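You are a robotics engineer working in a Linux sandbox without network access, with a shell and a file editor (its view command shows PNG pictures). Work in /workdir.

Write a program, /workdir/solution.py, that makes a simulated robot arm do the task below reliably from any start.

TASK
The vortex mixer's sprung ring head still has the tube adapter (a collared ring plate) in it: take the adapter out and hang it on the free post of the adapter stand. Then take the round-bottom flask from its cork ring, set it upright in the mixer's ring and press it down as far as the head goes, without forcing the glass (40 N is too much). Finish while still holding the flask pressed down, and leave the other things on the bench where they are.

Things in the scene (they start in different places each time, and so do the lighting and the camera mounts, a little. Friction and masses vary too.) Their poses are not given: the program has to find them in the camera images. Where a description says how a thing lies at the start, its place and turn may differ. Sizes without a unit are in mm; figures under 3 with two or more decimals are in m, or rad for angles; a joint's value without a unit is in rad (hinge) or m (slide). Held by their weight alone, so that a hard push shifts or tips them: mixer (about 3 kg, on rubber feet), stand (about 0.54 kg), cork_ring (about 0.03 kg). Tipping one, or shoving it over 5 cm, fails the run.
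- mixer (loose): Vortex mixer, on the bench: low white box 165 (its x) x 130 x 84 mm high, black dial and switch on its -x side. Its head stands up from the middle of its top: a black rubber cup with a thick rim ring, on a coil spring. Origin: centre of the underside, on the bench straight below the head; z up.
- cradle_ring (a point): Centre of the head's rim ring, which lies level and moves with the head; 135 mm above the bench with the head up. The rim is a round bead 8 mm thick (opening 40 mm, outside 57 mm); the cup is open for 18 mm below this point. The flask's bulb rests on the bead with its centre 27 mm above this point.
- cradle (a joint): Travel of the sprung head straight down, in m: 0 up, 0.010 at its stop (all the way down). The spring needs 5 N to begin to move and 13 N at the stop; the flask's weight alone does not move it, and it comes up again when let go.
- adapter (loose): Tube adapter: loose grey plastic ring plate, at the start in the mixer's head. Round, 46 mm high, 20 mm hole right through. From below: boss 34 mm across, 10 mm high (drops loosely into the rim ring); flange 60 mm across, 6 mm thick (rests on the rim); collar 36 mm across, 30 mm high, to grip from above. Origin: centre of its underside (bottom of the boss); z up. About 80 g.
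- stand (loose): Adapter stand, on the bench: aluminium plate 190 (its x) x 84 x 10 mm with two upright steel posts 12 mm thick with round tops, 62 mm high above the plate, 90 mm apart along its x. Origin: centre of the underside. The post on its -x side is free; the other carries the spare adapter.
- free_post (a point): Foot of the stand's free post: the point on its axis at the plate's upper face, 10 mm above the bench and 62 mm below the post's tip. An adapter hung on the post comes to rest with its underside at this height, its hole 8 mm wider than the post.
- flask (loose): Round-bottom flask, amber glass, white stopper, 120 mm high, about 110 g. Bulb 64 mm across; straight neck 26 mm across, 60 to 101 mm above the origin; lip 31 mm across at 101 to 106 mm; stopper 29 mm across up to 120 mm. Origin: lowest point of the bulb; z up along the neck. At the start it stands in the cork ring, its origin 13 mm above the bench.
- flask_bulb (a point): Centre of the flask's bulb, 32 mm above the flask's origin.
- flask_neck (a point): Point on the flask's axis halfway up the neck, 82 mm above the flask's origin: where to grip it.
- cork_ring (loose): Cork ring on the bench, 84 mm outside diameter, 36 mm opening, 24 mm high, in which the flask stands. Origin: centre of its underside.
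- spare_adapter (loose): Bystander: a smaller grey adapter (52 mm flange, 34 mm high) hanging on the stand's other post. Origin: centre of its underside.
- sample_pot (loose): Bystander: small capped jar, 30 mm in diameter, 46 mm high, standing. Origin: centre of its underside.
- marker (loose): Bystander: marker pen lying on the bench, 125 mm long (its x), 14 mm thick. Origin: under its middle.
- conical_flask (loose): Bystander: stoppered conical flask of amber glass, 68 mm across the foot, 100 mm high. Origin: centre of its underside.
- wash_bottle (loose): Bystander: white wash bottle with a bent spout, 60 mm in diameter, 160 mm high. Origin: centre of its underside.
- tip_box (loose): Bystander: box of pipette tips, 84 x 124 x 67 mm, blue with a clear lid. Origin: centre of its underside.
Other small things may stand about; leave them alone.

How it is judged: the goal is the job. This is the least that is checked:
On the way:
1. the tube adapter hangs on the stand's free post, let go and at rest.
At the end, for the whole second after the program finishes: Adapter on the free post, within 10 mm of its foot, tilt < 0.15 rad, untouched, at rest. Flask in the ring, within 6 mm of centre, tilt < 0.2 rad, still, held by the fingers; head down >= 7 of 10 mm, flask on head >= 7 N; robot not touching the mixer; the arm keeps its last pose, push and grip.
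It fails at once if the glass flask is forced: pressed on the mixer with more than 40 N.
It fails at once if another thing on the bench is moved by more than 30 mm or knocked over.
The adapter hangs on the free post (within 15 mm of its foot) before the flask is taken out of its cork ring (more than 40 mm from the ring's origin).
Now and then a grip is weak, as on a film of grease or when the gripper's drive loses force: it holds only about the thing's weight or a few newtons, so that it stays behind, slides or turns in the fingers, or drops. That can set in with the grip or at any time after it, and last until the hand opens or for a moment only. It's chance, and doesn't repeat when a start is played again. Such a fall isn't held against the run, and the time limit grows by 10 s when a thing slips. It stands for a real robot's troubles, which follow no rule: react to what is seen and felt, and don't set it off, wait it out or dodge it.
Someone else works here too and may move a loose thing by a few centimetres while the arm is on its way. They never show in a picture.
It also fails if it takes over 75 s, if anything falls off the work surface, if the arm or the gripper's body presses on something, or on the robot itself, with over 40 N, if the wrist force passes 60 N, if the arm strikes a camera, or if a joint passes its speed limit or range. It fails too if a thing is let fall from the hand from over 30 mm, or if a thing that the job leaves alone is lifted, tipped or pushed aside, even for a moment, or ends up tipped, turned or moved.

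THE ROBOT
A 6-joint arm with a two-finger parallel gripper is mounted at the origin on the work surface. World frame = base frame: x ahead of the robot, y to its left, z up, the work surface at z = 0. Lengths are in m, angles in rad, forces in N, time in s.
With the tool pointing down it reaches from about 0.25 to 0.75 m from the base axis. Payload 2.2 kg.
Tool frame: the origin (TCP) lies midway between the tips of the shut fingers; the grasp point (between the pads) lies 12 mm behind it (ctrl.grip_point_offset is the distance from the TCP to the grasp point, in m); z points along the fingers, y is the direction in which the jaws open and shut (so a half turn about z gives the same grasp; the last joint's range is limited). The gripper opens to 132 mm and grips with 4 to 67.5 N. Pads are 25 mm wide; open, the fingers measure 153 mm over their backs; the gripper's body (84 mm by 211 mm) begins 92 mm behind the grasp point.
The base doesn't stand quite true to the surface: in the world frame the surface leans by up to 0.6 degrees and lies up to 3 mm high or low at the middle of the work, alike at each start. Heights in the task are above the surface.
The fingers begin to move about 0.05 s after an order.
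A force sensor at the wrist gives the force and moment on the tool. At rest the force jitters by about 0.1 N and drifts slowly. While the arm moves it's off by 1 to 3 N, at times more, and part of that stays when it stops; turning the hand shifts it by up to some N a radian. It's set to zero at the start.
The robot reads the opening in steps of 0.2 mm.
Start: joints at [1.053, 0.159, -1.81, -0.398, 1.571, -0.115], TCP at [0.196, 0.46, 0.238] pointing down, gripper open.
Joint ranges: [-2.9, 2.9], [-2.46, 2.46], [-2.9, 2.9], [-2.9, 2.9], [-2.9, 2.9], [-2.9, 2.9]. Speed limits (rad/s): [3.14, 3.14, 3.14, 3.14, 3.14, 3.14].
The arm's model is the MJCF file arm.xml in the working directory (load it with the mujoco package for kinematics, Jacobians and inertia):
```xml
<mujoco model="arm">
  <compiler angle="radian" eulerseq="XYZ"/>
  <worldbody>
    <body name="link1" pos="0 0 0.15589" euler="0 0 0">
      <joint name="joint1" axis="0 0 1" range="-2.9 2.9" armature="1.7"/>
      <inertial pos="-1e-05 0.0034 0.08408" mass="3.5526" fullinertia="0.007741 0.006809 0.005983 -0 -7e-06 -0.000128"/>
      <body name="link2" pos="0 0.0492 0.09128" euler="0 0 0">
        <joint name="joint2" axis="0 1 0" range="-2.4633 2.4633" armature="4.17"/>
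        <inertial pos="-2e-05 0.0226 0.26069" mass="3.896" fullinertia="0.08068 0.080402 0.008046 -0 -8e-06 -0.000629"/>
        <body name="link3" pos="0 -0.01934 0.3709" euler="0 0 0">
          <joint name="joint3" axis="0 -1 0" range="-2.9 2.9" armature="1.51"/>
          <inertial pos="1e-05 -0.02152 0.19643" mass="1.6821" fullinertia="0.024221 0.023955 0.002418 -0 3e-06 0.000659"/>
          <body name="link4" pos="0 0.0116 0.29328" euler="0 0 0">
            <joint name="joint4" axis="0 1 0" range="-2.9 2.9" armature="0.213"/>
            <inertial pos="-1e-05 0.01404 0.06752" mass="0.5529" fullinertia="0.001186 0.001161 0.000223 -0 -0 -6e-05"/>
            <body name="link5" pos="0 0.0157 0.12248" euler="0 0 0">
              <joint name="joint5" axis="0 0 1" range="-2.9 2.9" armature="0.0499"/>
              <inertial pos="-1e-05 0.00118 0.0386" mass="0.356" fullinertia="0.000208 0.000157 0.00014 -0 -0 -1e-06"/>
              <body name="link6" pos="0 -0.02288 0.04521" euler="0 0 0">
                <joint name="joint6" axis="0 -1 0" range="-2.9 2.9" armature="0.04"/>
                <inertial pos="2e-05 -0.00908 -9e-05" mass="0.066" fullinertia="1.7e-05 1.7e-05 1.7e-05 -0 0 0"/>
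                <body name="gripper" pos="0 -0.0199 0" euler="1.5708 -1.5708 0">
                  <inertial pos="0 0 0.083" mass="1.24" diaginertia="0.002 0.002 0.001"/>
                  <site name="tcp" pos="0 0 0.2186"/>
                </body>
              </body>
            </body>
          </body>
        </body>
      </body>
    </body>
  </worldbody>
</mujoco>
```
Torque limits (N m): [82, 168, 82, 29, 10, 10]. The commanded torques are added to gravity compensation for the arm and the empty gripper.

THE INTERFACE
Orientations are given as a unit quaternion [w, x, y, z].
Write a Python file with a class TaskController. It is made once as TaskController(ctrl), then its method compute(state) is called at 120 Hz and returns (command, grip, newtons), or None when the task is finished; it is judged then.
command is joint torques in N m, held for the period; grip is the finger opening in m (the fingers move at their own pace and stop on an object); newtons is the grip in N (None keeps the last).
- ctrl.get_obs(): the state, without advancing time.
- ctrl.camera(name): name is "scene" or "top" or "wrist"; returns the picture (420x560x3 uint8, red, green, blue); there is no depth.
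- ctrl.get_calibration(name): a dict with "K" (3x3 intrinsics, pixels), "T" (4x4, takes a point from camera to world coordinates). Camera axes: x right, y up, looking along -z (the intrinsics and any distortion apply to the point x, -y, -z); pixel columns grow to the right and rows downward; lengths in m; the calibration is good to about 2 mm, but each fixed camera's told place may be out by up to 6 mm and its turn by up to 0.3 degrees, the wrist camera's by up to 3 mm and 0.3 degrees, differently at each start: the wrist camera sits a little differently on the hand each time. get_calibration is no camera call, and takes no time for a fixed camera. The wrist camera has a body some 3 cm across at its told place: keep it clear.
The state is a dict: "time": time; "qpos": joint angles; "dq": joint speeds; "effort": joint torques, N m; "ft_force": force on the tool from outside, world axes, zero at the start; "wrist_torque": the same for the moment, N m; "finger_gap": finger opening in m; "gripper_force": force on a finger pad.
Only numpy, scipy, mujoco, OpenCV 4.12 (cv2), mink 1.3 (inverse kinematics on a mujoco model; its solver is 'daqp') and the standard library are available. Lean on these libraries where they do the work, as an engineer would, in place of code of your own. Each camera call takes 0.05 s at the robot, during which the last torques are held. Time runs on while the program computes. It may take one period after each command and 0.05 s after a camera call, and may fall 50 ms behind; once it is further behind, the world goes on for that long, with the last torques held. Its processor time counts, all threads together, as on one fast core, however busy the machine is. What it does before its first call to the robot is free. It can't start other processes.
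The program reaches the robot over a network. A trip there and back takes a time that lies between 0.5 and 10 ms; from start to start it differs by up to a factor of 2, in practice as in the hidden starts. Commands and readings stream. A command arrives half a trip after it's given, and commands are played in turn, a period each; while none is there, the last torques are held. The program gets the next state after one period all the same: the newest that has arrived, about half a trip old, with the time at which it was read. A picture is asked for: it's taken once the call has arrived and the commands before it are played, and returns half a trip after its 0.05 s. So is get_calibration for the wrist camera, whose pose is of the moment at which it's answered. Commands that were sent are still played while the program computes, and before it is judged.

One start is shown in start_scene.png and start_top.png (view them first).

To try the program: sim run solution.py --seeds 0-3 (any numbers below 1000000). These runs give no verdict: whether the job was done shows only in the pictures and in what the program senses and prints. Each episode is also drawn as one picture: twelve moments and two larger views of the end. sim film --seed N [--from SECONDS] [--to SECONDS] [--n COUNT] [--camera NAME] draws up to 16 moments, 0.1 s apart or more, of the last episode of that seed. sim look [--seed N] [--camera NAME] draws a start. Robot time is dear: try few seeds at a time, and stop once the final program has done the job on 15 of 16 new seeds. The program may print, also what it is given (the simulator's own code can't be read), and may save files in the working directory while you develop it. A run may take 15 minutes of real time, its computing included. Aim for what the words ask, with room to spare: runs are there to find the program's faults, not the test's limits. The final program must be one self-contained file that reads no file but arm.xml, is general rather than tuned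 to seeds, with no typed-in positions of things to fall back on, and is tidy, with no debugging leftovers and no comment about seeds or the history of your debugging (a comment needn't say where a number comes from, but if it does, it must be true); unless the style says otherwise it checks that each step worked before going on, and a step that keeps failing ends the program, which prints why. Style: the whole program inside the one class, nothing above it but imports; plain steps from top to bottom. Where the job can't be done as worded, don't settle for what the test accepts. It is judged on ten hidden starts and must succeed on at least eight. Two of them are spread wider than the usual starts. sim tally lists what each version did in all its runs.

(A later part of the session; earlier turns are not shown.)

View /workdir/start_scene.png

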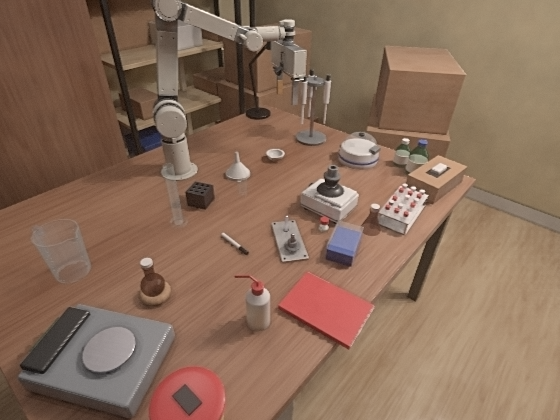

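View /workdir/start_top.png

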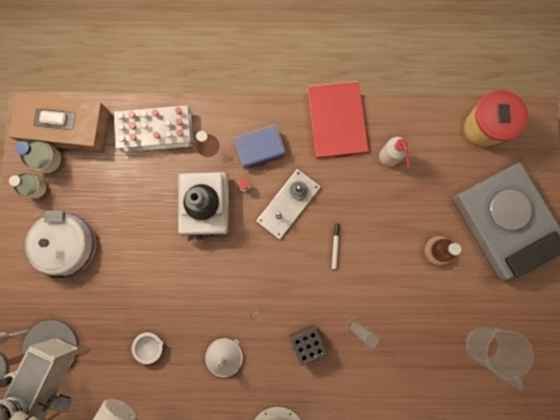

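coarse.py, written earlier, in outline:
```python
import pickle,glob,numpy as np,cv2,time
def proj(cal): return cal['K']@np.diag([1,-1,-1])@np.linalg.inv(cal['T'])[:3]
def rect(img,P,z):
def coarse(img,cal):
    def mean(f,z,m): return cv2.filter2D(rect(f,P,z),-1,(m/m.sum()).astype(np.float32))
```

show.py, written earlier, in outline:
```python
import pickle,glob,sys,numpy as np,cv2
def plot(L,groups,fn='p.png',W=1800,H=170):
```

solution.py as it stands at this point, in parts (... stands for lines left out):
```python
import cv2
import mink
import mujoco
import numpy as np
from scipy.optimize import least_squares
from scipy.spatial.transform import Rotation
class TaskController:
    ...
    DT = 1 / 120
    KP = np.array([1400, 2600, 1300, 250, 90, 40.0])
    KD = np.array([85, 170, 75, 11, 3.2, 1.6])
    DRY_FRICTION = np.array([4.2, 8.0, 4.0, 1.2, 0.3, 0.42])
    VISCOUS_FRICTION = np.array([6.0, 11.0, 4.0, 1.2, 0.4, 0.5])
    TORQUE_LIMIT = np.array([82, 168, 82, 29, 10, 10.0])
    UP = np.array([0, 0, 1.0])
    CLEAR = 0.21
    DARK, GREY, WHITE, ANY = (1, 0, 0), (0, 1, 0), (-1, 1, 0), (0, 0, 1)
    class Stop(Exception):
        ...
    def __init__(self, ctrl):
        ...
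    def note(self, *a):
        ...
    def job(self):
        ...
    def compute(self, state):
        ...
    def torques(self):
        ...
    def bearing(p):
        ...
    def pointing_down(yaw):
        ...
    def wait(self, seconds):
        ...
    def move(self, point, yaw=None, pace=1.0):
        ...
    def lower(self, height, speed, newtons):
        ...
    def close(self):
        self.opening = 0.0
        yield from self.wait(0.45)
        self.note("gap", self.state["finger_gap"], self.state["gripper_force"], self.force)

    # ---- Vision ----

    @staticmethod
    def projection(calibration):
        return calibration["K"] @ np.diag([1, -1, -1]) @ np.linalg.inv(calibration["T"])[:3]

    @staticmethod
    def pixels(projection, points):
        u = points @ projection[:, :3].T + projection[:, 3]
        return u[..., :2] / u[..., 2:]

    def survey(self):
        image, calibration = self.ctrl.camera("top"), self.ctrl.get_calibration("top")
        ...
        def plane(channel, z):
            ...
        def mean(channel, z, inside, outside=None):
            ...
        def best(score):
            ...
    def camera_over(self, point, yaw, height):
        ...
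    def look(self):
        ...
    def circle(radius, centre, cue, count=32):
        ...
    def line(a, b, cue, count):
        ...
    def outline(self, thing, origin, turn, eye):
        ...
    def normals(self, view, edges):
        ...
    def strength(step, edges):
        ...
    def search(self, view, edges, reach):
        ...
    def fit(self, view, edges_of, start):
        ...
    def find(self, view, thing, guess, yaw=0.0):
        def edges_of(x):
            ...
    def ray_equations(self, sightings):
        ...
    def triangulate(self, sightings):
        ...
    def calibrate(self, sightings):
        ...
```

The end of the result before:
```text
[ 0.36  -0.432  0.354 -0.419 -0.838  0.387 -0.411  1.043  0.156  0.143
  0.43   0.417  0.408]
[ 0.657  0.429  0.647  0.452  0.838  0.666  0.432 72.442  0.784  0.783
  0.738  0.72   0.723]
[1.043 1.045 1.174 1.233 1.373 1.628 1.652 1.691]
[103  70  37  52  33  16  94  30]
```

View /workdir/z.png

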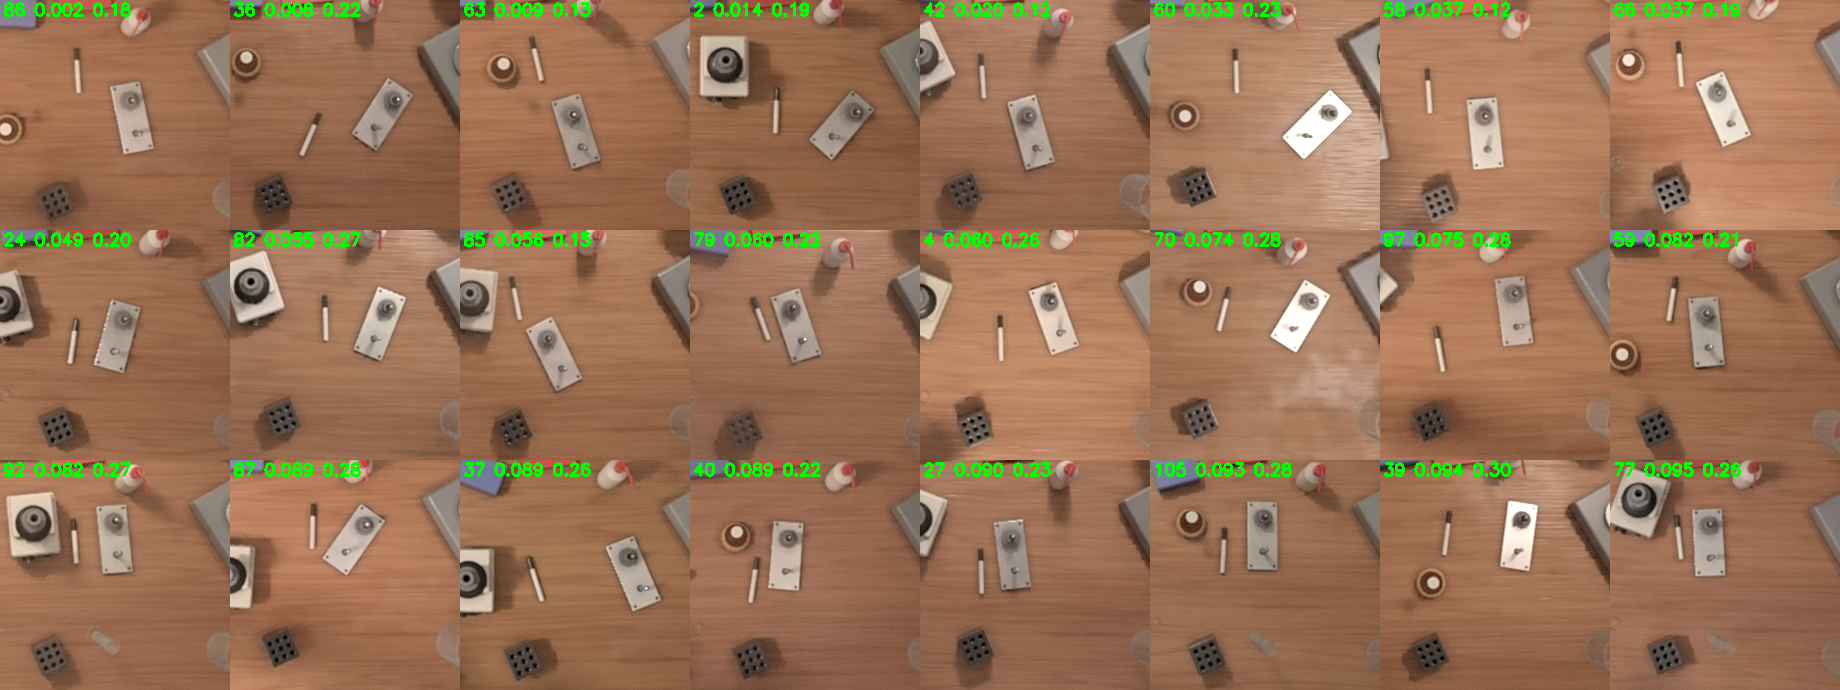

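```bash
cd /workdir; cat > t4.py <<'E'
import cv2,glob,numpy as np,pickle
from coarse import *
D=pickle.load(open(sorted(glob.glob('data/cap*'))[0],'rb'));cal=D['top'][1];P=proj(cal)
gx,gy=np.mgrid[-40:41,-40:41]*STEP; r=np.hypot(gx,gy)
X,Y=np.meshgrid(X0+STEP*np.arange(int((X1-X0)/STEP)),Y0+STEP*np.arange(int((Y1-Y0)/STEP)),indexing='ij')
def mean(f,z,m,o=None): return cv2.filter2D(rect(f,P,z),-1,(m/m.sum()-(0 if o is None else o/o.sum())).astype(np.float32))
F=[];W=[];o=[]
for s in range(2,110):
    img=cv2.imread(f'looks/top_{s}.png')[:,:,::-1]
    L=np.log(cv2.GaussianBlur(img.astype(np.float32),(0,0),0.6)+8)
    red=L[...,0]-L[...,1]; yel=L[...,1]-L[...,2]; g=L.mean(2)
    red/=np.median(rect(red,P,0)); yel/=np.median(rect(yel,P,0)); g-=np.median(rect(g,P,0))
    grey=np.clip((0.75-red)/0.35,0,1);white=grey*np.clip(g/0.2+0.5,0,1)
    st=np.clip(mean(white,.133,r<.012,(r>.018)&(r<.026)),0,1)
    am=mean(np.clip((red-1)/.4,0,1)*np.clip(-g/.3,0,1),.045,r<.03)
    ann=(r>.034)&(r<.041);out=(r>.045)&(r<.054)
    f1=mean((yel-red)*(1-grey),.018,ann,out);f2=mean(np.minimum(g,.3)*(1-grey),.018,ann,out);f3=mean(np.clip(-g/.3,0,1),.018,(r>.042)&(r<.048))
    b=st*am;con=(X>.69)&(Y>.08)&(Y<.34);i=np.unravel_index(np.where(con,0,b).argmax(),b.shape);j=np.unravel_index(np.where(con,b,0).argmax(),b.shape)
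    sc=np.sqrt(np.clip(b,0,1))*np.clip(f1+.05,0,1)
    k=np.unravel_index(sc.argmax(),b.shape)
    F.append([b[i],f1[i],f2[i],f3[i],b[j],f1[j],f2[j],f3[j],sc[k],np.where(np.hypot(X-X[i],Y-Y[i])>.06,sc,0).max(),np.hypot(X[k]-X[i],Y[k]-Y[i])])
    wb=mean(white,.08,r<.025,(r>.045)&(r<.06)).clip(0,1)*mean(np.clip(red-1.5,0,1),.15,r<.012);k=np.unravel_index(wb.argmax(),b.shape);W.append([X[k],Y[k],wb[k]])
F=np.array(F);print(np.percentile(F,[0,5,50,95,100],axis=0));print(np.sort(F[:,8]/F[:,9])[:10]);print(np.percentile(W,[0,2,50,98,100],axis=0))
E
python t4.py
```

```text
[[ 0.242 -0.044 -0.14   0.267  0.107 -0.047 -0.11   0.     0.031  0.012
   0.   ]
 [ 0.351 -0.026 -0.052  0.333  0.156 -0.026 -0.097  0.003  0.04   0.021
   0.   ]
 [ 0.554  0.047  0.06   0.469  0.577 -0.008 -0.069  0.04   0.085  0.037
   0.003]
 [ 0.752  0.123  0.186  0.727  0.804  0.014 -0.044  0.236  0.137  0.074
   0.526]
 [ 0.838  0.176  0.258  0.868  0.847  0.033 -0.008  0.47   0.28   0.28
   0.966]]
[1. 1. 1. 1. 1. 1. 1. 1. 1. 1.]
[[ 0.675 -0.639  0.039]
 [ 0.681 -0.63   0.07 ]
 [ 0.723 -0.321  0.369]
 [ 0.868 -0.255  0.591]
 [ 0.897 -0.243  0.639]]
```

```bash
cd /workdir; sed -i 's/sc=np.sqrt(np.clip(b,0,1))\*np.clip(f1+.05,0,1)/f4=mean(np.minimum(g,.3)*(1-grey),.018,ann,(r>.043)\&(r<.049));f1=f4;sc=np.clip(b,0,1)*np.clip(f4+.05,0,1)*(np.hypot(X,Y)<.9)/; s/r<.012);k=np.unravel/r<.012)*(np.hypot(X,Y)<.9);k=np.unravel/' t4.py; python t4.py
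```

```text
[[ 0.242 -0.072 -0.14   0.267  0.107 -0.105 -0.11   0.     0.031  0.002
   0.   ]
 [ 0.351  0.003 -0.052  0.333  0.156 -0.093 -0.097  0.003  0.055  0.002
   0.   ]
 [ 0.554  0.101  0.06   0.469  0.577 -0.068 -0.069  0.04   0.1    0.007
   0.003]
 [ 0.752  0.238  0.186  0.727  0.804 -0.046 -0.044  0.236  0.162  0.017
   0.006]
 [ 0.838  0.307  0.258  0.868  0.847 -0.022 -0.008  0.47   0.186  0.033
   0.007]]
[2.14  2.981 3.106 3.445 4.748 4.942 5.12  5.171 5.465 6.253]
[[ 0.675 -0.375  0.015]
 [ 0.681 -0.363  0.024]
 [ 0.717 -0.318  0.369]
 [ 0.771 -0.255  0.591]
 [ 0.783 -0.243  0.639]]
```

```bash
cd /workdir; cp solution.py v1.py; cat > solution.py <<'E'
import cv2
import mink
import mujoco
import numpy as np
from scipy.optimize import least_squares
from scipy.spatial.transform import Rotation


class TaskController:
    """Hangs the tube adapter on the stand's free post, then presses the flask into the mixer's ring.

    The steps are generators that yield once per control period. A pose is (origin, rotation matrix).
    The origins used here: adapter and mixer, centre of the underside; flask, centre of the bulb;
    stand, foot of the free post.
    """

    DT = 1 / 120
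    KP = np.array([1400, 2600, 1300, 250, 90, 40.0])
    KD = np.array([85, 170, 75, 11, 3.2, 1.6])
    DRY_FRICTION = np.array([4.2, 8.0, 4.0, 1.2, 0.3, 0.42])
    VISCOUS_FRICTION = np.array([6.0, 11.0, 4.0, 1.2, 0.4, 0.5])
    TORQUE_LIMIT = np.array([82, 168, 82, 29, 10, 10.0])

    UP = np.array([0, 0, 1.0])
    TRIES = 5
    TRAVEL = 0.275  # height of the empty hand's fingertips on its way
    CARRY = 0.19  # height of a carried thing's underside
    OPEN = 0.07
    CARRY_GRIP, PRESS_GRIP, FULL_GRIP = 25.0, 36.0, 67.5
    PRESS = 21.0  # well between the 13 N at the head's stop and the 40 N that force the glass
    CROOKED = 0.45  # a thing held more askew than this is set down and gripped anew

    # Along each thing's axis, from its origin: where to grip, where the pads bear, its underside and top.
    # Then its width there, its origin's height in the mixer's ring and on the bench, and its tilt when lying.
    THINGS = {
        "adapter": dict(grip=0.034, bears=0.034, under=0.0, top=0.046, width=0.036, seat=0.129, bench=0.0, lying=1.95),
        "flask": dict(grip=0.050, bears=0.072, under=-0.032, top=0.088, width=0.029, seat=0.162, bench=0.032, lying=1.77),
    }
    # Their shapes: cylinders (from, to, radius), visible rims (radius, height) and the bulb's radius.
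    SHAPES = {
        "adapter": ([(0, 0.010, 0.017), (0.010, 0.016, 0.030), (0.016, 0.046, 0.018)],
                    [(0.010, 0.046), (0.0178, 0.046), (0.030, 0.016), (0.030, 0.010), (0.017, 0), (0.010, 0)], 0),
        "flask": ([(0.032, 0.069, 0.013), (0.072, 0.088, 0.0145)], [(0.0145, 0.088)], 0.032),
    }
    # What marks an edge, going outwards: it gets lighter, it gets redder, or it changes in any way.
    LIGHTER, REDDER, ANY = (1, 0, 0), (0, 1, 0), (0, 0, 1)

    class Miss(Exception):
        """A step did not work."""

    def __init__(self, ctrl):
        self.ctrl = ctrl
        self.model = mujoco.MjModel.from_xml_path("arm.xml")
        self.data = mujoco.MjData(self.model)
        self.ik = mink.Configuration(self.model)
        self.ik_task = mink.FrameTask("tcp", "site", position_cost=1.0, orientation_cost=0.3)
        self.ik_limits = [mink.ConfigurationLimit(self.model),
                          mink.VelocityLimit(self.model, {f"joint{i}": 2.4 for i in range(1, 7)})]
        self.goal, self.yaw, self.pitch = None, 0.0, 0.0
        self.speed, self.integral = np.zeros(6), np.zeros(6)
        self.force, self.force_zero = np.zeros(3), np.zeros(3)
        self.opening, self.squeeze, self.drive = self.OPEN, self.CARRY_GRIP, self.CARRY_GRIP
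        self.held, self.in_hand = None, None
        self.poses, self.missing = {}, set()
        self.mount_error, self.calibrated = np.zeros(3), False
        self.steps = self.job()

    # ------------------------------------------------------------------ The job

    def job(self):
        self.first_picture = self.bench_picture()
        self.poses = self.survey(self.first_picture)
        self.mount = self.hand.T @ (self.ctrl.get_calibration("wrist")["T"][:3, 3] - self.tcp)
        self.park = np.r_[0.95 * self.tcp[:2], self.TRAVEL + 0.02]
        yield from self.move(self.park)
        yield from self.attempt("adapter", self.hang_adapter)
        yield from self.attempt("flask", self.press_flask)
        print("Done: the adapter hangs on its post and the flask is pressed down.")

    def attempt(self, thing, place):
        """Pick the thing up and place it, starting over from wherever it is when a step fails."""
        for _ in range(self.TRIES):
            try:
                yield from self.look_for_missing()
                if not self.held:
                    yield from self.pick(thing)
                if abs(self.crook()) > self.CROOKED:
                    yield from self.stand_up(thing)
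                    yield from self.pick(thing)
                yield from place()
                return
            except self.Miss as why:
                print(f"At {self.state['time']:.1f} s: {why}.")
        raise self.Miss(f"the {thing} could not be placed in {self.TRIES} tries")

    def pick(self, thing):
        size = self.THINGS[thing]
        origin, turn = yield from self.locate(thing)
        axis = turn[:, 2]
        tilt = np.arccos(axis[2])
        if tilt > 2.4:
            raise self.Miss(f"the {thing} lies upside down")

        # The jaws close square to the axis, and the hand leans with it unless the thing is lying.
        point = origin + size["grip"] * axis
        if tilt < 0.1:
            yaw, pitch = self.free_yaw(thing, point, self.bearing(point)), 0.0
        else:
            yaw = self.bearing(point) + (self.bearing(axis) - self.bearing(point) + np.pi / 2) % np.pi - np.pi / 2
            pitch = -np.sign(np.cos(self.bearing(axis) - yaw)) * (tilt if tilt < 1.0 else 0.42)
        reach = self.ctrl.grip_point_offset * self.attitude(yaw, pitch)[:, 2]
        hover = (size["top"] - size["grip"] + 0.04) * self.UP
        yield from self.move(point + reach + hover, yaw, pitch)
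        seen = self.find((yield from self.look()), thing, (origin, turn))
        self.poses[thing] = seen
        if np.linalg.norm(seen[0] + size["grip"] * seen[1][:, 2] - point) > 0.004:
            raise self.Miss(f"the {thing} has moved")
        if (yield from self.lower((point + reach)[2], 0.0, 6.0, fastest=0.1)):
            raise self.Miss(f"the hand met something on its way down to the {thing}")

        self.opening, self.squeeze = 0.0, self.CARRY_GRIP
        yield from self.wait(0.4)
        if abs(self.state["finger_gap"] - size["width"]) > 0.006 or self.grip_is_weak():
            yield from self.let_go()
            raise self.Miss(f"the grip on the {thing} is not sound")
        self.held, self.in_hand = thing, (self.hand.T @ (origin - self.tcp), self.hand.T @ turn)

        # Lift it a little and see that it has come along.
        gripped_at, grip_height = self.in_hand[0], self.goal[2]
        yield from self.move(self.goal + 0.009 * self.UP, pace=0.7)
        self.see_in_hand((yield from self.look()))
        if self.in_hand[0][2] - gripped_at[2] > 0.004 or self.grip_is_weak():
            yield from self.lower(grip_height, 0.0, 3.0)
            yield from self.let_go()
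            raise self.Miss(f"the {thing} slips in the fingers")

    def hang_adapter(self):
        foot = yield from self.bring("stand", 0.0, 0.08, self.poses["stand"][1][:, 0])
        bottom = self.tcp_for(foot)[2]
        yield from self.lower(bottom, 0.004, 4.0)
        if self.held and self.tcp[2] > bottom + 0.01:
            raise self.Miss("the adapter did not go down the post")
        self.poses["adapter"] = (foot, np.eye(3))
        yield from self.let_go()
        yield from self.move(np.r_[self.goal[:2], foot[2] + 0.1], pitch=0.0)
        origin, turn = self.poses["adapter"] = self.find((yield from self.look()), "adapter", self.poses["adapter"])
        if np.linalg.norm(origin - foot) > 0.008 or np.arccos(turn[2, 2]) > 0.14:
            raise self.Miss("the adapter does not hang on the post")
        self.missing.discard("adapter")

    def press_flask(self):
        seat = yield from self.bring("mixer", self.THINGS["flask"]["seat"], 0.018)
        self.squeeze = self.PRESS_GRIP
        why = "the flask slid in the fingers before the head was down"
        if (yield from self.lower(self.tcp_for(seat)[2], 0.015, 15.5)):
            yield from self.push(self.PRESS, 0.6)
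            height = self.tcp[2]
            view = yield from self.look()
            self.see_in_hand(view)
            bulb = self.held_pose(view)[0] - self.find(view, "mixer", self.poses["mixer"])[0]
            yield from self.push(self.PRESS, 0.15)
            if (abs(self.force[2] - self.force_zero[2] - self.PRESS) > 5 or abs(self.tcp[2] - height) > 0.001
                    or self.grip_is_weak()):
                why = "the grip does not hold the push"
            elif np.hypot(*bulb[:2]) > 0.005 or bulb[2] > self.THINGS["flask"]["seat"] - 0.004:
                why = "the flask is not down in the middle of the ring"
            elif abs(self.crook() - self.pitch) > 0.12:
                why = "the flask is not upright"
            else:
                return
        while self.force[2] - self.force_zero[2] > 2.5 and self.goal[2] < self.tcp_for(seat)[2] + 0.005:
            self.goal = self.goal + 0.02 * self.DT * self.UP
            yield
        self.poses["flask"] = (seat, np.eye(3))
        yield from self.let_go()
        raise self.Miss(why)

    def stand_up(self, thing):
        """Set a crookedly held thing into the mixer's ring, as upright as the wrist allows."""
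        sideways = np.cross(self.UP, self.poses["mixer"][0])
        sideways *= np.sign(np.sin(self.yaw - self.bearing(self.poses["mixer"][0])) or 1)
        seat = yield from self.bring("mixer", self.THINGS[thing]["seat"], 0.05, sideways)
        yield from self.lower(self.tcp_for(seat)[2], 0.003, 3.0)
        self.poses[thing] = (seat, np.eye(3))
        yield from self.let_go()

    def bring(self, site, above_origin, hover, heading=None):
        """Carry the held thing to its seat on the site and line it up over it. Returns the seat."""
        yield from self.rise()
        height = self.goal[2]
        for looks in range(4):
            seat = self.poses[site][0] + above_origin * self.UP
            yaw = self.free_yaw(site, seat + self.THINGS[self.held]["grip"] * self.UP,
                                self.bearing(seat if heading is None else heading))
            aim = self.tcp_for(seat + hover * self.UP, yaw, 0.0)
            yield from self.move(aim if looks else np.r_[aim[:2], max(height, aim[2])], yaw, 0.0)
            view = yield from self.look()
            self.see_in_hand(view)
            self.poses[site] = self.find(view, site, self.poses[site])
            before, seat = seat, self.poses[site][0] + above_origin * self.UP
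            if looks and np.linalg.norm((seat - before)[:2]) < 0.004:
                pitch = np.clip(self.crook(), -1.05, 1.05) if abs(self.crook()) > 0.05 else 0.0
                yield from self.move(self.tcp_for(seat + hover * self.UP, yaw, pitch), yaw, pitch)
                return seat
        raise self.Miss(f"the {site} keeps moving")

    def locate(self, thing):
        """The thing's pose from wrist views on different sides. The first call also calibrates the camera's mount."""
        yield from self.rise()
        size, sightings = self.THINGS[thing], []
        for swing in (0.0, None) if self.calibrated else (0.7, -0.7, None):
            origin, turn = self.poses[thing]
            point = origin + size["grip"] * turn[:, 2]
            yaw = self.bearing(point) + (swing or 0.0)
            if swing is None:
                station = np.r_[point[:2], max(0.21, origin[2] + size["top"] + 0.03)]
            else:
                station = np.r_[(point - self.attitude(yaw, 0.0) @ self.mount)[:2], self.TRAVEL]
            yield from self.move(station, yaw, 0.0)
            view = yield from self.look()
            origin, turn = self.poses[thing] = self.find(view, thing, (origin, turn))
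            sightings.append((view, origin + size["grip"] * turn[:, 2]))

        # Least squares for the point nearest to all lines of sight, and for the camera's sideways offset.
        rows, values = [], []
        for view, point in sightings:
            ray = (point - view["eye"]) / np.linalg.norm(point - view["eye"])
            across = np.eye(3) - np.outer(ray, ray)
            rows.append(np.c_[across, -across @ view["hand"][:, :2]][:, :3 if self.calibrated else 5])
            values.append(across @ point)
        x, misfit = np.linalg.lstsq(np.vstack(rows), np.concatenate(values), rcond=None)[:2]
        if np.sqrt(misfit.sum()) > 0.003 or abs(x[2] - point[2]) > 0.03 or np.linalg.norm(x[3:]) > 0.008:
            raise self.Miss(f"the {thing} moved between the views")
        self.mount_error[:len(x) - 3] += x[3:]
        self.calibrated = True
        freedom = np.diag([0.01, 0.01, 0.01, 0.1, 0.1, 0])
        self.poses[thing], _ = self.fit([view for view, _ in sightings], thing, (origin + x[:3] - point, turn), freedom)
        above_mixer = self.poses[thing][0] - self.poses["mixer"][0]
        if thing == "adapter" and np.hypot(*above_mixer[:2]) < 0.06 and abs(above_mixer[2] - size["seat"]) < 0.008:
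            self.poses["mixer"] = (self.poses[thing][0] - size["seat"] * self.UP, np.eye(3))
        return self.poses[thing]

    def look_for_missing(self):
        """Clear the top camera's view and find again what was dropped or is no longer in its place."""
        if self.missing:
            yield from self.rise()
            yield from self.move(self.park, self.bearing(self.park), 0.0)
            yield from self.wait(0.1)
            picture = self.bench_picture()
            found = self.survey(picture)
            for thing in self.missing:
                self.poses[thing] = self.find_fallen(picture, thing) if thing in self.THINGS else found[thing]
            self.missing.clear()

    # ------------------------------------------------------------------ The hand

    def let_go(self):
        self.held, self.opening = None, self.OPEN
        yield from self.wait(0.3)

    def grip_is_weak(self):
        return self.state["gripper_force"] < 0.7 * self.squeeze

    def watch_grip(self):
        """Notice a drop, and drive the fingers harder while the pads feel less than they should."""
        if self.held and self.state["finger_gap"] < 0.65 * self.THINGS[self.held]["width"]:
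            self.missing.add(self.held)
            self.held, self.opening = None, self.OPEN
        if self.held:
            self.drive = np.clip(self.drive + 0.1 * (self.squeeze - self.state["gripper_force"]), self.squeeze, self.FULL_GRIP)
        else:
            self.drive = self.squeeze

    def crook(self):
        """How far the held thing is turned about the jaws' axis; the hand's pitch that sets it upright."""
        axis = self.in_hand[1][:, 2]
        return np.arctan2(axis[0], -axis[2])

    def held_pose(self, view):
        return view["tcp"] + view["hand"] @ self.in_hand[0], view["hand"] @ self.in_hand[1]

    def tcp_for(self, origin, yaw=None, pitch=None):
        """Where the TCP is when the held thing's origin is at the given point."""
        return origin - self.attitude(*((self.yaw, self.pitch) if yaw is None else (yaw, pitch))) @ self.in_hand[0]

    def free_yaw(self, own, grip_point, wanted):
        """The yaw nearest to the wanted one at which fingers and gripper body stay clear of tall neighbours."""
        yaws = self.bearing(grip_point) + np.linspace(-1.57, 1.57, 43)
        clearance = np.full(len(yaws), 0.03)
        for name, radius, top in (("mixer", 0.03, 0.14), ("mixer", 0.07, 0.09), ("flask", 0.02, 0.135),
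                                  ("bottle", 0.05, 0.165), ("stand", 0.01, 0.072)):
            dx, dy = (self.poses[name][0] - grip_point)[:2]
            ahead, aside = abs(dx * np.cos(yaws) + dy * np.sin(yaws)), abs(dy * np.cos(yaws) - dx * np.sin(yaws))
            for half_x, half_y, bottom in ((0.0125, self.OPEN / 2 + 0.011, -0.012), (0.042, 0.106, 0.092)):
                if name not in (own, self.held) and top + 0.015 > grip_point[2] + bottom:
                    gap = np.hypot(np.maximum(ahead - half_x, 0), np.maximum(aside - half_y, 0)) - radius
                    clearance = np.minimum(clearance, gap)
        return yaws[np.argmax(clearance + 0.01 * np.cos(yaws - wanted))]

    # ------------------------------------------------------------------ Motion

    def compute(self, state):
        self.state = state
        self.data.qpos[:] = state["qpos"]
        mujoco.mj_forward(self.model, self.data)
        self.tcp, self.hand = self.data.site_xpos[0].copy(), self.data.site_xmat[0].reshape(3, 3).copy()
        self.force += 0.25 * (state["ft_force"] - self.force)
        if self.goal is None:
            self.goal, self.yaw = self.tcp, self.bearing(self.hand[:, 0])
            self.ik.update(state["qpos"])
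        self.watch_grip()
        try:
            next(self.steps)
        except StopIteration:
            return None
        except self.Miss as why:
            print(f"Giving up: {why}.")
            return None
        return self.torques(), self.opening, float(self.drive)

    def torques(self):
        """Joint servo on the goal pose, with inertia and friction fed forward and a leaky integral."""
        error = self.ik.q - self.speed * self.DT - self.state["qpos"]
        attitude = mink.SO3.from_matrix(self.attitude(self.yaw, self.pitch))
        self.ik_task.set_target(mink.SE3.from_rotation_and_translation(attitude, self.goal))
        speed = mink.solve_ik(self.ik, [self.ik_task], self.DT, "daqp", 1e-6, limits=self.ik_limits)
        self.ik.integrate_inplace(speed, self.DT)
        torque = np.zeros(6)
        mujoco.mj_mulM(self.model, self.data, torque, np.clip((speed - self.speed) / self.DT, -8, 8))
        self.integral += (4 * self.KP * error - 2.5 * self.integral) * self.DT
        torque += self.KP * error + self.KD * (self.speed - self.state["dq"]) + self.integral
        torque += self.DRY_FRICTION * np.tanh((speed + 8 * error) / 0.02) + self.VISCOUS_FRICTION * speed
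        self.speed = speed
        return np.clip(torque, -self.TORQUE_LIMIT, self.TORQUE_LIMIT)

    @staticmethod
    def bearing(vector):
        return np.arctan2(vector[1], vector[0])

    @staticmethod
    def attitude(yaw, pitch):
        """The tool pointing down, its camera side towards yaw, then pitched about the jaws' axis."""
        return Rotation.from_euler("ZXY", [yaw, np.pi, pitch]).as_matrix()

    def wait(self, seconds):
        for _ in range(round(seconds / self.DT)):
            yield

    def move(self, point, yaw=None, pitch=None, pace=1.0):
        """Minimum-jerk move, swinging round the base."""
        start = np.r_[np.hypot(*self.goal[:2]), self.bearing(self.goal), self.goal[2], self.yaw, self.pitch]
        span = np.r_[np.hypot(*point[:2]), self.bearing(point), point[2],
                     self.yaw if yaw is None else yaw, self.pitch if pitch is None else pitch] - start
        length = np.linalg.norm(span[:3] * [1, start[0] + max(span[0], 0), 1])
        angle = max(abs(span[1]), abs(span[3] - span[1]) + 1.6 * abs(span[4]))
        seconds = max(2.6 * length, np.sqrt(4 * length), 1.05 * angle, np.sqrt(0.7 * angle), 0.1) / pace
        for u in np.linspace(0, 1, round(seconds / self.DT) + 1)[1:]:
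            radius, around, height, self.yaw, self.pitch = start + span * u**3 * (10 - 15 * u + 6 * u * u)
            self.goal = np.array([radius * np.cos(around), radius * np.sin(around), height])
            yield

    def rise(self):
        height = self.TRAVEL
        if self.held:
            height = self.tcp_for((self.CARRY - self.THINGS[self.held]["under"]) * self.UP)[2]
        if self.goal[2] < height:
            yield from self.move(np.r_[self.goal[:2], height])

    def lower(self, height, beyond, newtons, fastest=0.06):
        """Go down to the height, and slowly on beyond it. True if the force was met before the end."""
        yield from self.wait(0.1)
        self.force_zero, held, speed = self.force.copy(), self.held, 0.0
        while self.goal[2] > height - beyond and self.held == held:
            if self.force[2] - self.force_zero[2] > newtons:
                return True
            speed = min(speed + 0.3 * self.DT, np.clip(5 * (self.goal[2] - height), 0.015, fastest))
            self.goal = self.goal - speed * self.DT * self.UP
            yield
        return False

    def push(self, newtons, seconds):
        for _ in range(round(seconds / self.DT)):
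            excess = self.force[2] - self.force_zero[2] - newtons
            self.goal = self.goal + np.clip(0.001 * excess, -0.006, 0.02) * self.DT * self.UP
            yield

    # ------------------------------------------------------------------ The top camera: where things are, roughly

    STEP = 0.003
    MAP_X, MAP_Y = np.mgrid[0.15:0.93:STEP, -0.69:0.69:STEP]
    PATCH_X, PATCH_Y = np.mgrid[-40:41, -40:41] * STEP
    PATCH_R = np.hypot(PATCH_X, PATCH_Y)

    @staticmethod
    def projection(intrinsics, pose):
        return intrinsics @ np.diag([1, -1, -1]) @ np.linalg.inv(pose)[:3]

    def bench_picture(self):
        """Colour cues of the top picture, relative to the wood of the bench."""
        image, calibration = self.ctrl.camera("top"), self.ctrl.get_calibration("top")
        picture = {"projection": self.projection(calibration["K"], calibration["T"])}
        log = np.log(cv2.GaussianBlur(image.astype(np.float32), (0, 0), 0.6) + 8)
        red, light = log[..., 0] - log[..., 1], log.mean(2)
        red /= np.median(self.plane(picture, red, 0))
        light -= np.median(self.plane(picture, light, 0))
        grey = np.clip((0.75 - red) / 0.35, 0, 1)
        return dict(picture, red=red, light=light, grey=grey, white=grey * np.clip(light / 0.2 + 0.5, 0, 1),
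                    amber=np.clip((red - 1) / 0.4, 0, 1) * np.clip(-light / 0.3, 0, 1))

    def plane(self, picture, cue, height):
        """The cue as a map of the level plane at this height."""
        to_world = [[0, self.STEP, self.MAP_X[0, 0]], [self.STEP, 0, self.MAP_Y[0, 0]], [0, 0, height], [0, 0, 1]]
        return cv2.warpPerspective(cue, picture["projection"] @ to_world, self.MAP_X.shape[::-1],
                                   flags=cv2.INTER_LINEAR | cv2.WARP_INVERSE_MAP, borderMode=cv2.BORDER_REPLICATE)

    def contrast(self, picture, cue, height, inside, outside=None):
        """Map of the cue's mean in one patch, less its mean in another."""
        kernel = inside / inside.sum() - (0 if outside is None else outside / outside.sum())
        return cv2.filter2D(self.plane(picture, cue, height), -1, kernel.astype(np.float32))

    def peak(self, score, height, farthest=0.8):
        radius = np.hypot(self.MAP_X, self.MAP_Y)
        cell = np.unravel_index(np.where((radius > 0.25) & (radius < farthest), score, -9).argmax(), score.shape)
        return np.array([self.MAP_X[cell], self.MAP_Y[cell], height]), cell

    def survey(self, picture):
        def ring(inner, outer):
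            return (self.PATCH_R >= inner) & (self.PATCH_R < outer)

        def cue(name, *patches):
            return self.contrast(picture, picture[name], *patches)

        # Mixer: a black disc on a colourless, lighter top.
        dark_disc = cue("light", 0.09, ring(0.05, 0.06), ring(0, 0.04)).clip(0, 1)
        mixer, _ = self.peak(dark_disc * cue("grey", 0.084, ring(0.05, 0.06)), 0)

        # Stand: a colourless rectangle; the spare adapter darkens its +x end.
        yaws, scores = np.radians(np.arange(-90, 90, 9)), []
        for c, s in zip(np.cos(yaws), np.sin(yaws)):
            beyond = np.maximum(abs(self.PATCH_X * c + self.PATCH_Y * s) - 0.095,
                                abs(self.PATCH_Y * c - self.PATCH_X * s) - 0.042)
            scores.append(cue("grey", 0.01, beyond < 0, (beyond > 0) & (beyond < 0.015)))
        plate, cell = self.peak(np.max(scores, 0), 0.01)
        turn = Rotation.from_rotvec(self.UP * yaws[np.argmax([score[cell] for score in scores])]).as_matrix()
        light, to_spare = cue("light", 0.02, ring(0, 0.024)), np.round(0.045 * turn[:2, 0] / self.STEP).astype(int)
        if light[tuple(cell - to_spare)] < light[tuple(cell + to_spare)]:
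            turn = turn * [-1, -1, 1]

        # Flask: a white stopper over an amber bulb, in a light ring of cork, which the conical flask lacks.
        cork = self.contrast(picture, np.minimum(picture["light"], 0.3) * (1 - picture["grey"]), 0.018,
                             ring(0.034, 0.041), ring(0.043, 0.049))
        stopper = cue("white", 0.133, ring(0, 0.012), ring(0.018, 0.026)).clip(0, 1)
        flask, _ = self.peak(stopper * cue("amber", 0.045, ring(0, 0.03)) * (cork + 0.05).clip(0, 1), 0.045)

        # Wash bottle, the tallest neighbour: a red cap over a white body.
        cap = self.contrast(picture, (picture["red"] - 1.5).clip(0, 1), 0.15, ring(0, 0.012))
        bottle, _ = self.peak(cap * cue("white", 0.08, ring(0, 0.025), ring(0.045, 0.06)).clip(0, 1), 0, 0.9)

        upright = np.eye(3)
        return {"mixer": (mixer, upright), "adapter": (mixer + self.THINGS["adapter"]["seat"] * self.UP, upright),
                "stand": (plate - 0.045 * turn[:, 0], turn), "flask": (flask, upright), "bottle": (bottle, upright)}

    def find_fallen(self, picture, thing):
        """Where the thing's colour has newly appeared since the start; failing that, where it last stood."""
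        size, first = self.THINGS[thing], self.first_picture
        change = abs(picture["red"] - first["red"]) + abs(picture["light"] - first["light"])
        colour = picture["amber"] if thing == "flask" else picture["grey"] * (1 - picture["white"] ** 2 * 0.7)
        new = np.clip(change / 0.3 - 0.4, 0, 1) * colour
        score = self.contrast(picture, new, 0.025, self.PATCH_R < 0.028)
        origin, cell = self.peak(score, size["bench"])
        if score[cell] < 0.3:
            return self.poses[thing]
        on_mixer, _ = self.peak(self.contrast(picture, new, 0.13, self.PATCH_R < 0.028), 0)
        from_head = np.linalg.norm((on_mixer - self.poses["mixer"][0])[:2])
        if from_head < 0.07:
            origin = on_mixer + self.UP * (size["seat"] if from_head < 0.025 else 0.09 + size["bench"])
        return origin, np.eye(3)

    # ------------------------------------------------------------------ The wrist camera: poses from edges

    def look(self):
        yield from self.wait(0.12)
        image, calibration = self.ctrl.camera("wrist").astype(np.float32), self.ctrl.get_calibration("wrist")
        yield
        light = image.mean(2)
        red = 2 * (image[..., 0] - image[..., 2]) / (image[..., 0] + image[..., 2] + 20)
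        cues = np.dstack([light / np.median(light[::4, ::4]), red])
        soft = cv2.GaussianBlur(cues, (0, 0), 1.8)
        return {"cues": cv2.GaussianBlur(cues, (0, 0), 0.8), "K": calibration["K"], "T": calibration["T"],
                "slopes": np.dstack([cv2.Sobel(soft, -1, 1, 0), cv2.Sobel(soft, -1, 0, 1)]) / 8,
                "eye": calibration["T"][:3, 3], "tcp": self.tcp, "hand": self.hand}

    def pixels(self, view, points):
        if "projection" not in view:
            view["projection"] = self.projection(view["K"], view["T"])
        image = (points - view["hand"] @ self.mount_error) @ view["projection"][:, :3].T + view["projection"][:, 3]
        return image[..., :2] / image[..., 2:]

    @staticmethod
    def circle(radius, centre, mark, count, turn=np.eye(3)):
        """Edge points, as rows of position, direction along the edge, and mark."""
        angles = np.arange(count) * 2 * np.pi / count
        c, s = np.cos(angles)[:, None], np.sin(angles)[:, None]
        return np.c_[centre + radius * (c * turn[:, 0] + s * turn[:, 1]), c * turn[:, 1] - s * turn[:, 0],
                     np.tile(mark, (count, 1))]

    @staticmethod
    def line(start, end, mark, count):
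        along = np.subtract(end, start)
        return np.c_[start + np.outer((np.arange(count) + 0.5) / max(count, 1), along),
                     np.tile(np.r_[along / np.linalg.norm(along), mark], (count, 1))]

    def edges(self, thing, eye):
        """The edges of a thing that show from the eye, both in the thing's own frame."""
        if thing == "mixer":
            return self.circle(0.048, (0, 0, 0.088), self.LIGHTER, 64)  # foot of the black head
        if thing == "stand":
            corners = [(-0.05, -0.042, 0), (0.14, -0.042, 0), (0.14, 0.042, 0), (-0.05, 0.042, 0)]
            sides = [self.line(corners[i - 1], corners[i], self.REDDER, (14, 24)[i % 2]) for i in range(4)]
            screws = [self.circle(0.0035, (x, y, 0), self.LIGHTER, 6) for x in (-0.04, 0.13) for y in (-0.032, 0.032)]
            return np.vstack(sides + screws)
        cylinders, rims, bulb = self.SHAPES[thing]
        parts = [self.circle(radius, (0, 0, z), self.ANY, round(24 + 500 * radius)) for radius, z in rims]
        distance, off_axis = np.linalg.norm(eye), np.hypot(*eye[:2])
        for low, high, radius in cylinders:
            for side in (-1, 1) if off_axis > 0.1 else ():
                angle = self.bearing(eye) + side * np.arccos(radius / off_axis)
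                x, y = radius * np.cos(angle), radius * np.sin(angle)
                parts.append(self.line((x, y, low), (x, y, high), self.ANY, int((high - low) * off_axis / distance / 0.003)))
        if bulb:
            facing = Rotation.from_euler("ZY", [self.bearing(eye), np.arccos(eye[2] / distance)]).as_matrix()
            parts.append(self.circle(bulb * np.sqrt(1 - (bulb / distance) ** 2), eye * (bulb / distance) ** 2,
                                     self.ANY, 44, facing))
        edges = np.vstack(parts)
        probes = edges[:, :3] + np.geomspace(0.004, 0.1, 16)[:, None, None] * (eye - edges[:, :3]) / distance
        radii = np.hypot(probes[..., 0], probes[..., 1])
        hidden = np.linalg.norm(probes, axis=2) < bulb - 0.0005
        for low, high, radius in cylinders:
            hidden |= (probes[..., 2] > low) & (probes[..., 2] < high) & (radii < radius - 0.0003)
        return edges[~hidden.any(0)]

    def outline(self, view, thing, pose):
        """The visible edges at this pose: world points, their pixels, outward normals in the picture, and marks."""
        origin, turn = pose
        edges = self.edges(thing, turn.T @ (view["eye"] - origin))
        points = edges[:, :3] @ turn.T + origin
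        at = self.pixels(view, points)
        along = self.pixels(view, points + 1e-4 * edges[:, 3:6] @ turn.T) - at
        return points, at, along[:, ::-1] * [-1, 1] / np.linalg.norm(along, axis=1, keepdims=True), edges[:, 6:]

    @staticmethod
    def strength(step, marks):
        light, red = step[..., 0], step[..., 1]
        return light * marks[:, 0] + red * marks[:, 1] + (abs(light) + abs(red)) * marks[:, 2]

    def search(self, view, thing, poses, shifts):
        """Each pose at the shift that lays its outline best on the picture's edges, best first."""
        ranked = []
        for origin, turn in poses:
            points, _, normals, marks = self.outline(view, thing, (origin, turn))
            at = self.pixels(view, points + shifts[:, None]).astype(np.float32)
            slopes = cv2.remap(view["slopes"], at, None, cv2.INTER_LINEAR)
            step = slopes[..., :2] * normals[:, :1] + slopes[..., 2:] * normals[:, 1:]
            score = np.tanh(self.strength(step, marks) / 0.04).mean(1)
            ranked.append((score.max(), (origin + shifts[score.argmax()], turn)))
        return [pose for _, pose in sorted(ranked, key=lambda entry: -entry[0])]

    def fit(self, views, thing, pose, freedom, pivot=0.0):
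        """Refine a pose on the nearest edges. Returns it and the share of its outline that is matched.

        The columns of freedom are the likely motions: shifts, and turns about a pivot on the thing's axis.
        """
        freedom = freedom[:, freedom.any(0)]
        centre, x = pose[0] + pivot * pose[1][:, 2], np.zeros(freedom.shape[1])

        def moved(amounts):
            motion = freedom @ amounts
            turn = Rotation.from_rotvec(motion[3:]).as_matrix()
            return centre + motion[:3] + turn @ (pose[0] - centre), turn @ pose[1]

        def misses(amounts):
            origin, turn = moved(amounts)
            return np.concatenate([((self.pixels(view, own @ turn.T + origin) - found) * normals).sum(1)
                                   for view, own, found, normals in matches] + [amounts])

        for width in (5, 3, 2):
            matches, total, (origin, turn) = [], 0, moved(x)
            for view in views:
                points, at, normals, marks = self.outline(view, thing, (origin, turn))
                offsets = np.arange(-width - 0.5, width + 0.6, 0.25)
                samples = (at + offsets[:, None, None] * normals).astype(np.float32)
                profile = cv2.remap(view["cues"], samples, None, cv2.INTER_CUBIC)
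                strength = self.strength(profile[4:] - profile[:-4], marks)
                peak = strength.argmax(0)
                seen = (peak > 0) & (peak < len(strength) - 1) & (strength.max(0) > 0.035)
                found = at + offsets[peak + 2, None] * normals
                matches.append((view, ((points - origin) @ turn)[seen], found[seen], normals[seen]))
                total += len(points)
            x = least_squares(misses, x, loss="soft_l1", f_scale=0.3, max_nfev=6).x
        return moved(x), np.sum(abs(misses(x)[:-len(x)]) < 1) / total

    def find(self, view, thing, pose):
        """The pose of a thing that stands within some centimetres of where it was."""
        origin, turn = pose
        shifts = np.mgrid[-22:23, -22:23, 0:1].reshape(3, -1).T * 0.003
        if thing == "stand":
            turns = Rotation.from_rotvec(np.outer(np.linspace(-0.42, 0.42, 13), self.UP)).as_matrix() @ turn
            freedom, enough = np.diag([0.01, 0.01, 0.003, 0, 0, 0.1]), 0.45
        elif thing == "mixer":
            turns, freedom, enough = [turn], np.diag([0.01, 0.01, 0, 0, 0, 0]), 0.35
        else:
            turns, freedom, enough = [turn], np.diag([0.01, 0.01, 0, 0.1, 0.1, 0]), 0.55
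        start = self.search(view, thing, [(origin, t) for t in turns], shifts)[0]
        pose, share = self.fit([view], thing, start, freedom, 0.03 * (thing in self.THINGS))
        if thing in self.THINGS and share < 0.7:
            pose, share = max((pose, share), self.find_tipped(view, thing, origin), key=lambda entry: entry[1])
        if share < enough:
            self.missing.add(thing)
            raise self.Miss(f"the {thing} is not where it was")
        return pose

    def find_tipped(self, view, thing, origin):
        """Try the thing leaning and lying in all directions."""
        size = self.THINGS[thing]
        leans = [(0.0, 0.0), (0.0, np.pi)] + [(towards, tilt) for tilt in (0.15, 0.3, 0.48, 0.66, size["lying"])
                                              for towards in np.arange(0, 2 * np.pi, 0.09 / min(np.sin(tilt), 0.6))]
        poses = []
        for turn in Rotation.from_euler("ZY", leans).as_matrix():
            # A tipped adapter rests on its flange, which raises its origin.
            depth = max(radius * np.hypot(*turn[:2, 2]) - z * turn[2, 2] for radius, z in self.SHAPES[thing][1])
            poses.append((origin + (depth * self.UP if thing == "adapter" and origin[2] < 0.015 else 0), turn))
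        shifts = np.mgrid[-11:12, -11:12, 0:1].reshape(3, -1).T * 0.003
        freedom = np.diag([0.01, 0.01, 0.003, 0.1, 0.1, 0])
        return max((self.fit([view], thing, start, freedom, 0.03) for start in self.search(view, thing, poses, shifts)[:4]),
                   key=lambda entry: entry[1])

    def see_in_hand(self, view):
        """Update how the held thing sits in the fingers: it may have slid down or turned about the jaws' axis."""
        if not self.held:
            raise self.Miss("the thing has dropped from the fingers")
        hand, bears = view["hand"], self.THINGS[self.held]["bears"]
        origin, turn = self.held_pose(view)
        pivot = origin + bears * turn[:, 2]
        swings = Rotation.from_rotvec(np.outer(np.linspace(-0.6, 0.6, 21), hand[:, 1])).as_matrix()
        poses = [(pivot + swing @ (origin - pivot), swing @ turn) for swing in swings]
        starts = self.search(view, self.held, poses, np.outer(np.arange(-0.012, 0.04, 0.002), -self.UP))
        freedom = np.block([[hand * [0.0003, 0.001, 0.01], np.zeros((3, 1))], [np.zeros((3, 3)), 0.1 * hand[:, 1:2]]])
        same, same_share = self.fit([view], self.held, (origin, turn), freedom, bears)
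        other, other_share = self.fit([view], self.held, starts[0], freedom, bears)
        origin, turn = other if other_share > same_share + 0.08 else same
        self.in_hand = hand.T @ (origin - view["tcp"]), hand.T @ turn
E
cat > offline.py <<'E'
import numpy as np,cv2,sys,time,importlib
from show import load
import solution
from scipy.spatial.transform import Rotation
np.set_printoptions(precision=4,suppress=True,linewidth=220)
class C:
    grip_point_offset=.0115
    def camera(s,n):return s.sh[1]
    def get_calibration(s,n):return s.sh[2]
class T(solution.TaskController):
    def fit(s,*a):
        r=super().fit(*a);s.shares.append(round(float(r[1]),2));return r
    def view(s,sh):
        s.ctrl.sh=sh;s.tcp,s.hand=sh[3],sh[4];g=s.look();s.shares=[]
        try:
            while 1:next(g)
        except StopIteration as e:return e.value
def draw(t,sh,v,items):
    im=cv2.resize(np.ascontiguousarray(sh[1][...,::-1]),None,fx=2,fy=2,interpolation=cv2.INTER_CUBIC)
    for th,p in items:
        for u in t.outline(v,th,p)[1]:cv2.circle(im,tuple(int(round(x*2+.5)) for x in u),1,(0,255,0),-1)
    return im
if __name__=='__main__':
  out=[]
  for k in range(7):
    L,sh=load(k);t=T(C());t.ctrl.sh=sh[0];t.poses=t.survey(t.bench_picture());print('run',k);row=[]
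    for th,ids,hand,site in(('adapter',(1,2,3),(4,5,6,7),'stand'),('flask',(9,10),(11,12,13,14,15),'mixer')):
        S=[];g=t.THINGS[th]['grip']
        for i in ids:
            v=t.view(sh[i]);t0=time.time();p=t.poses[th]=t.find(v,th,t.poses[th]);S.append((v,p[0]+g*p[1][:,2]));print(' ',th,i,p[0],p[1][:2,2],t.shares,'%.2f'%(time.time()-t0))
        rows=[];vals=[]
        for v,pt in S:
            r=(pt-v['eye'])/np.linalg.norm(pt-v['eye']);A=np.eye(3)-np.outer(r,r);rows.append(np.c_[A,-A@v['hand'][:,:2]][:,:3 if t.calibrated else 5]);vals.append(A@pt)
        x,mis=np.linalg.lstsq(np.vstack(rows),np.concatenate(vals),rcond=None)[:2];t.mount_error[:len(x)-3]+=x[3:];t.calibrated=True
        p,s=t.fit([v for v,_ in S],th,(p[0]+x[:3]-pt,p[1]),np.diag([.01,.01,.01,.1,.1,0]));print('  tri',x,np.sqrt(mis),'joint',p[0],p[1][:2,2],s)
        if th=='adapter':t.poses['mixer']=(p[0]-[0,0,.129],np.eye(3))
        s=sh[hand[0]];t.held=th;t.in_hand=(s[4].T@(p[0]-s[3]),s[4].T@p[1]);print('   inhand0',t.in_hand[0],t.crook())
        for i in hand:
            v=t.view(sh[i]);t0=time.time();t.see_in_hand(v);print('   inhand',i,t.in_hand[0],'%.3f'%t.crook(),t.shares,'%.2f'%(time.time()-t0),end='')
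            if i in(6,7,13,14,15):
                t.shares=[];t0=time.time();t.poses[site]=t.find(v,site,t.poses[site]);print('  ',site,t.poses[site][0],t.shares,'%.2f'%(time.time()-t0),end='')
            if i==15:print(' bulb',t.held_pose(v)[0]-t.poses[site][0],end='')
            print()
            if i in(5,7,12,15):row.append(draw(t,sh[i],v,[(th,t.held_pose(v))])[380:700,380:680])
        if th=='adapter':
            v=t.view(sh[8]);p=t.find(v,th,(t.poses['stand'][0],np.eye(3)));print('  hung',p[0]-t.poses['stand'][0],p[1][:2,2],t.shares);row.append(draw(t,sh[8],v,[(th,p)])[320:640,380:680])
    out.append(np.hstack(row))
  cv2.imwrite('z.png',np.vstack(out))
E
OMP_NUM_THREADS=1 python offline.py
```

View /workdir/z.png

```text
run 0
  adapter 1 [0.4331 0.3675 0.129 ] [0.0095 0.0029] [0.84] 0.02
  adapter 2 [0.4341 0.3702 0.129 ] [0.0045 0.0087] [0.83] 0.02
  adapter 3 [0.4338 0.3688 0.129 ] [-0.0207  0.0013] [0.77] 0.03
  tri [0.4355 0.3685 0.1639 0.0013 0.0019] [0.0002] joint [0.4355 0.3683 0.1288] [-0.0021  0.0057] 0.79375
   inhand0 [-0.0003  0.0001  0.0225] 0.003050084398431646
   inhand 4 [-0.0006  0.0002  0.0252] -0.029 [0.56, 0.53] 0.03
   inhand 5 [-0.0008  0.0001  0.0249] -0.026 [0.6, 0.6] 0.03
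   inhand 6 [-0.0016 -0.      0.0255] -0.009 [0.6, 0.6] 0.03   stand [0.5717 0.0234 0.0067] [0.7] 0.19
   inhand 7 [-0.0011  0.0001  0.0253] -0.025 [0.59, 0.55] 0.03   stand [0.5725 0.0233 0.0072] [0.68] 0.18
Traceback (most recent call last):
  File "/workdir/offline.py", line 46, in <module>
    v=t.view(sh[8]);p=t.find(v,th,(t.poses['stand'][0],np.eye(3)));print('  hung',p[0]-t.poses['stand'][0],p[1][:2,2],t.shares);row.append(draw(t,sh[8],v,[(th,p)])[320:640,380:680])
                      ~~~~~~^^^^^^^^^^^^^^^^^^^^^^^^^^^^^^^^^^^^^^
  File "/workdir/solution.py", line 619, in find
    raise self.Miss(f"the {thing} is not where it was")
solution.TaskController.Miss: the adapter is not where it was
```

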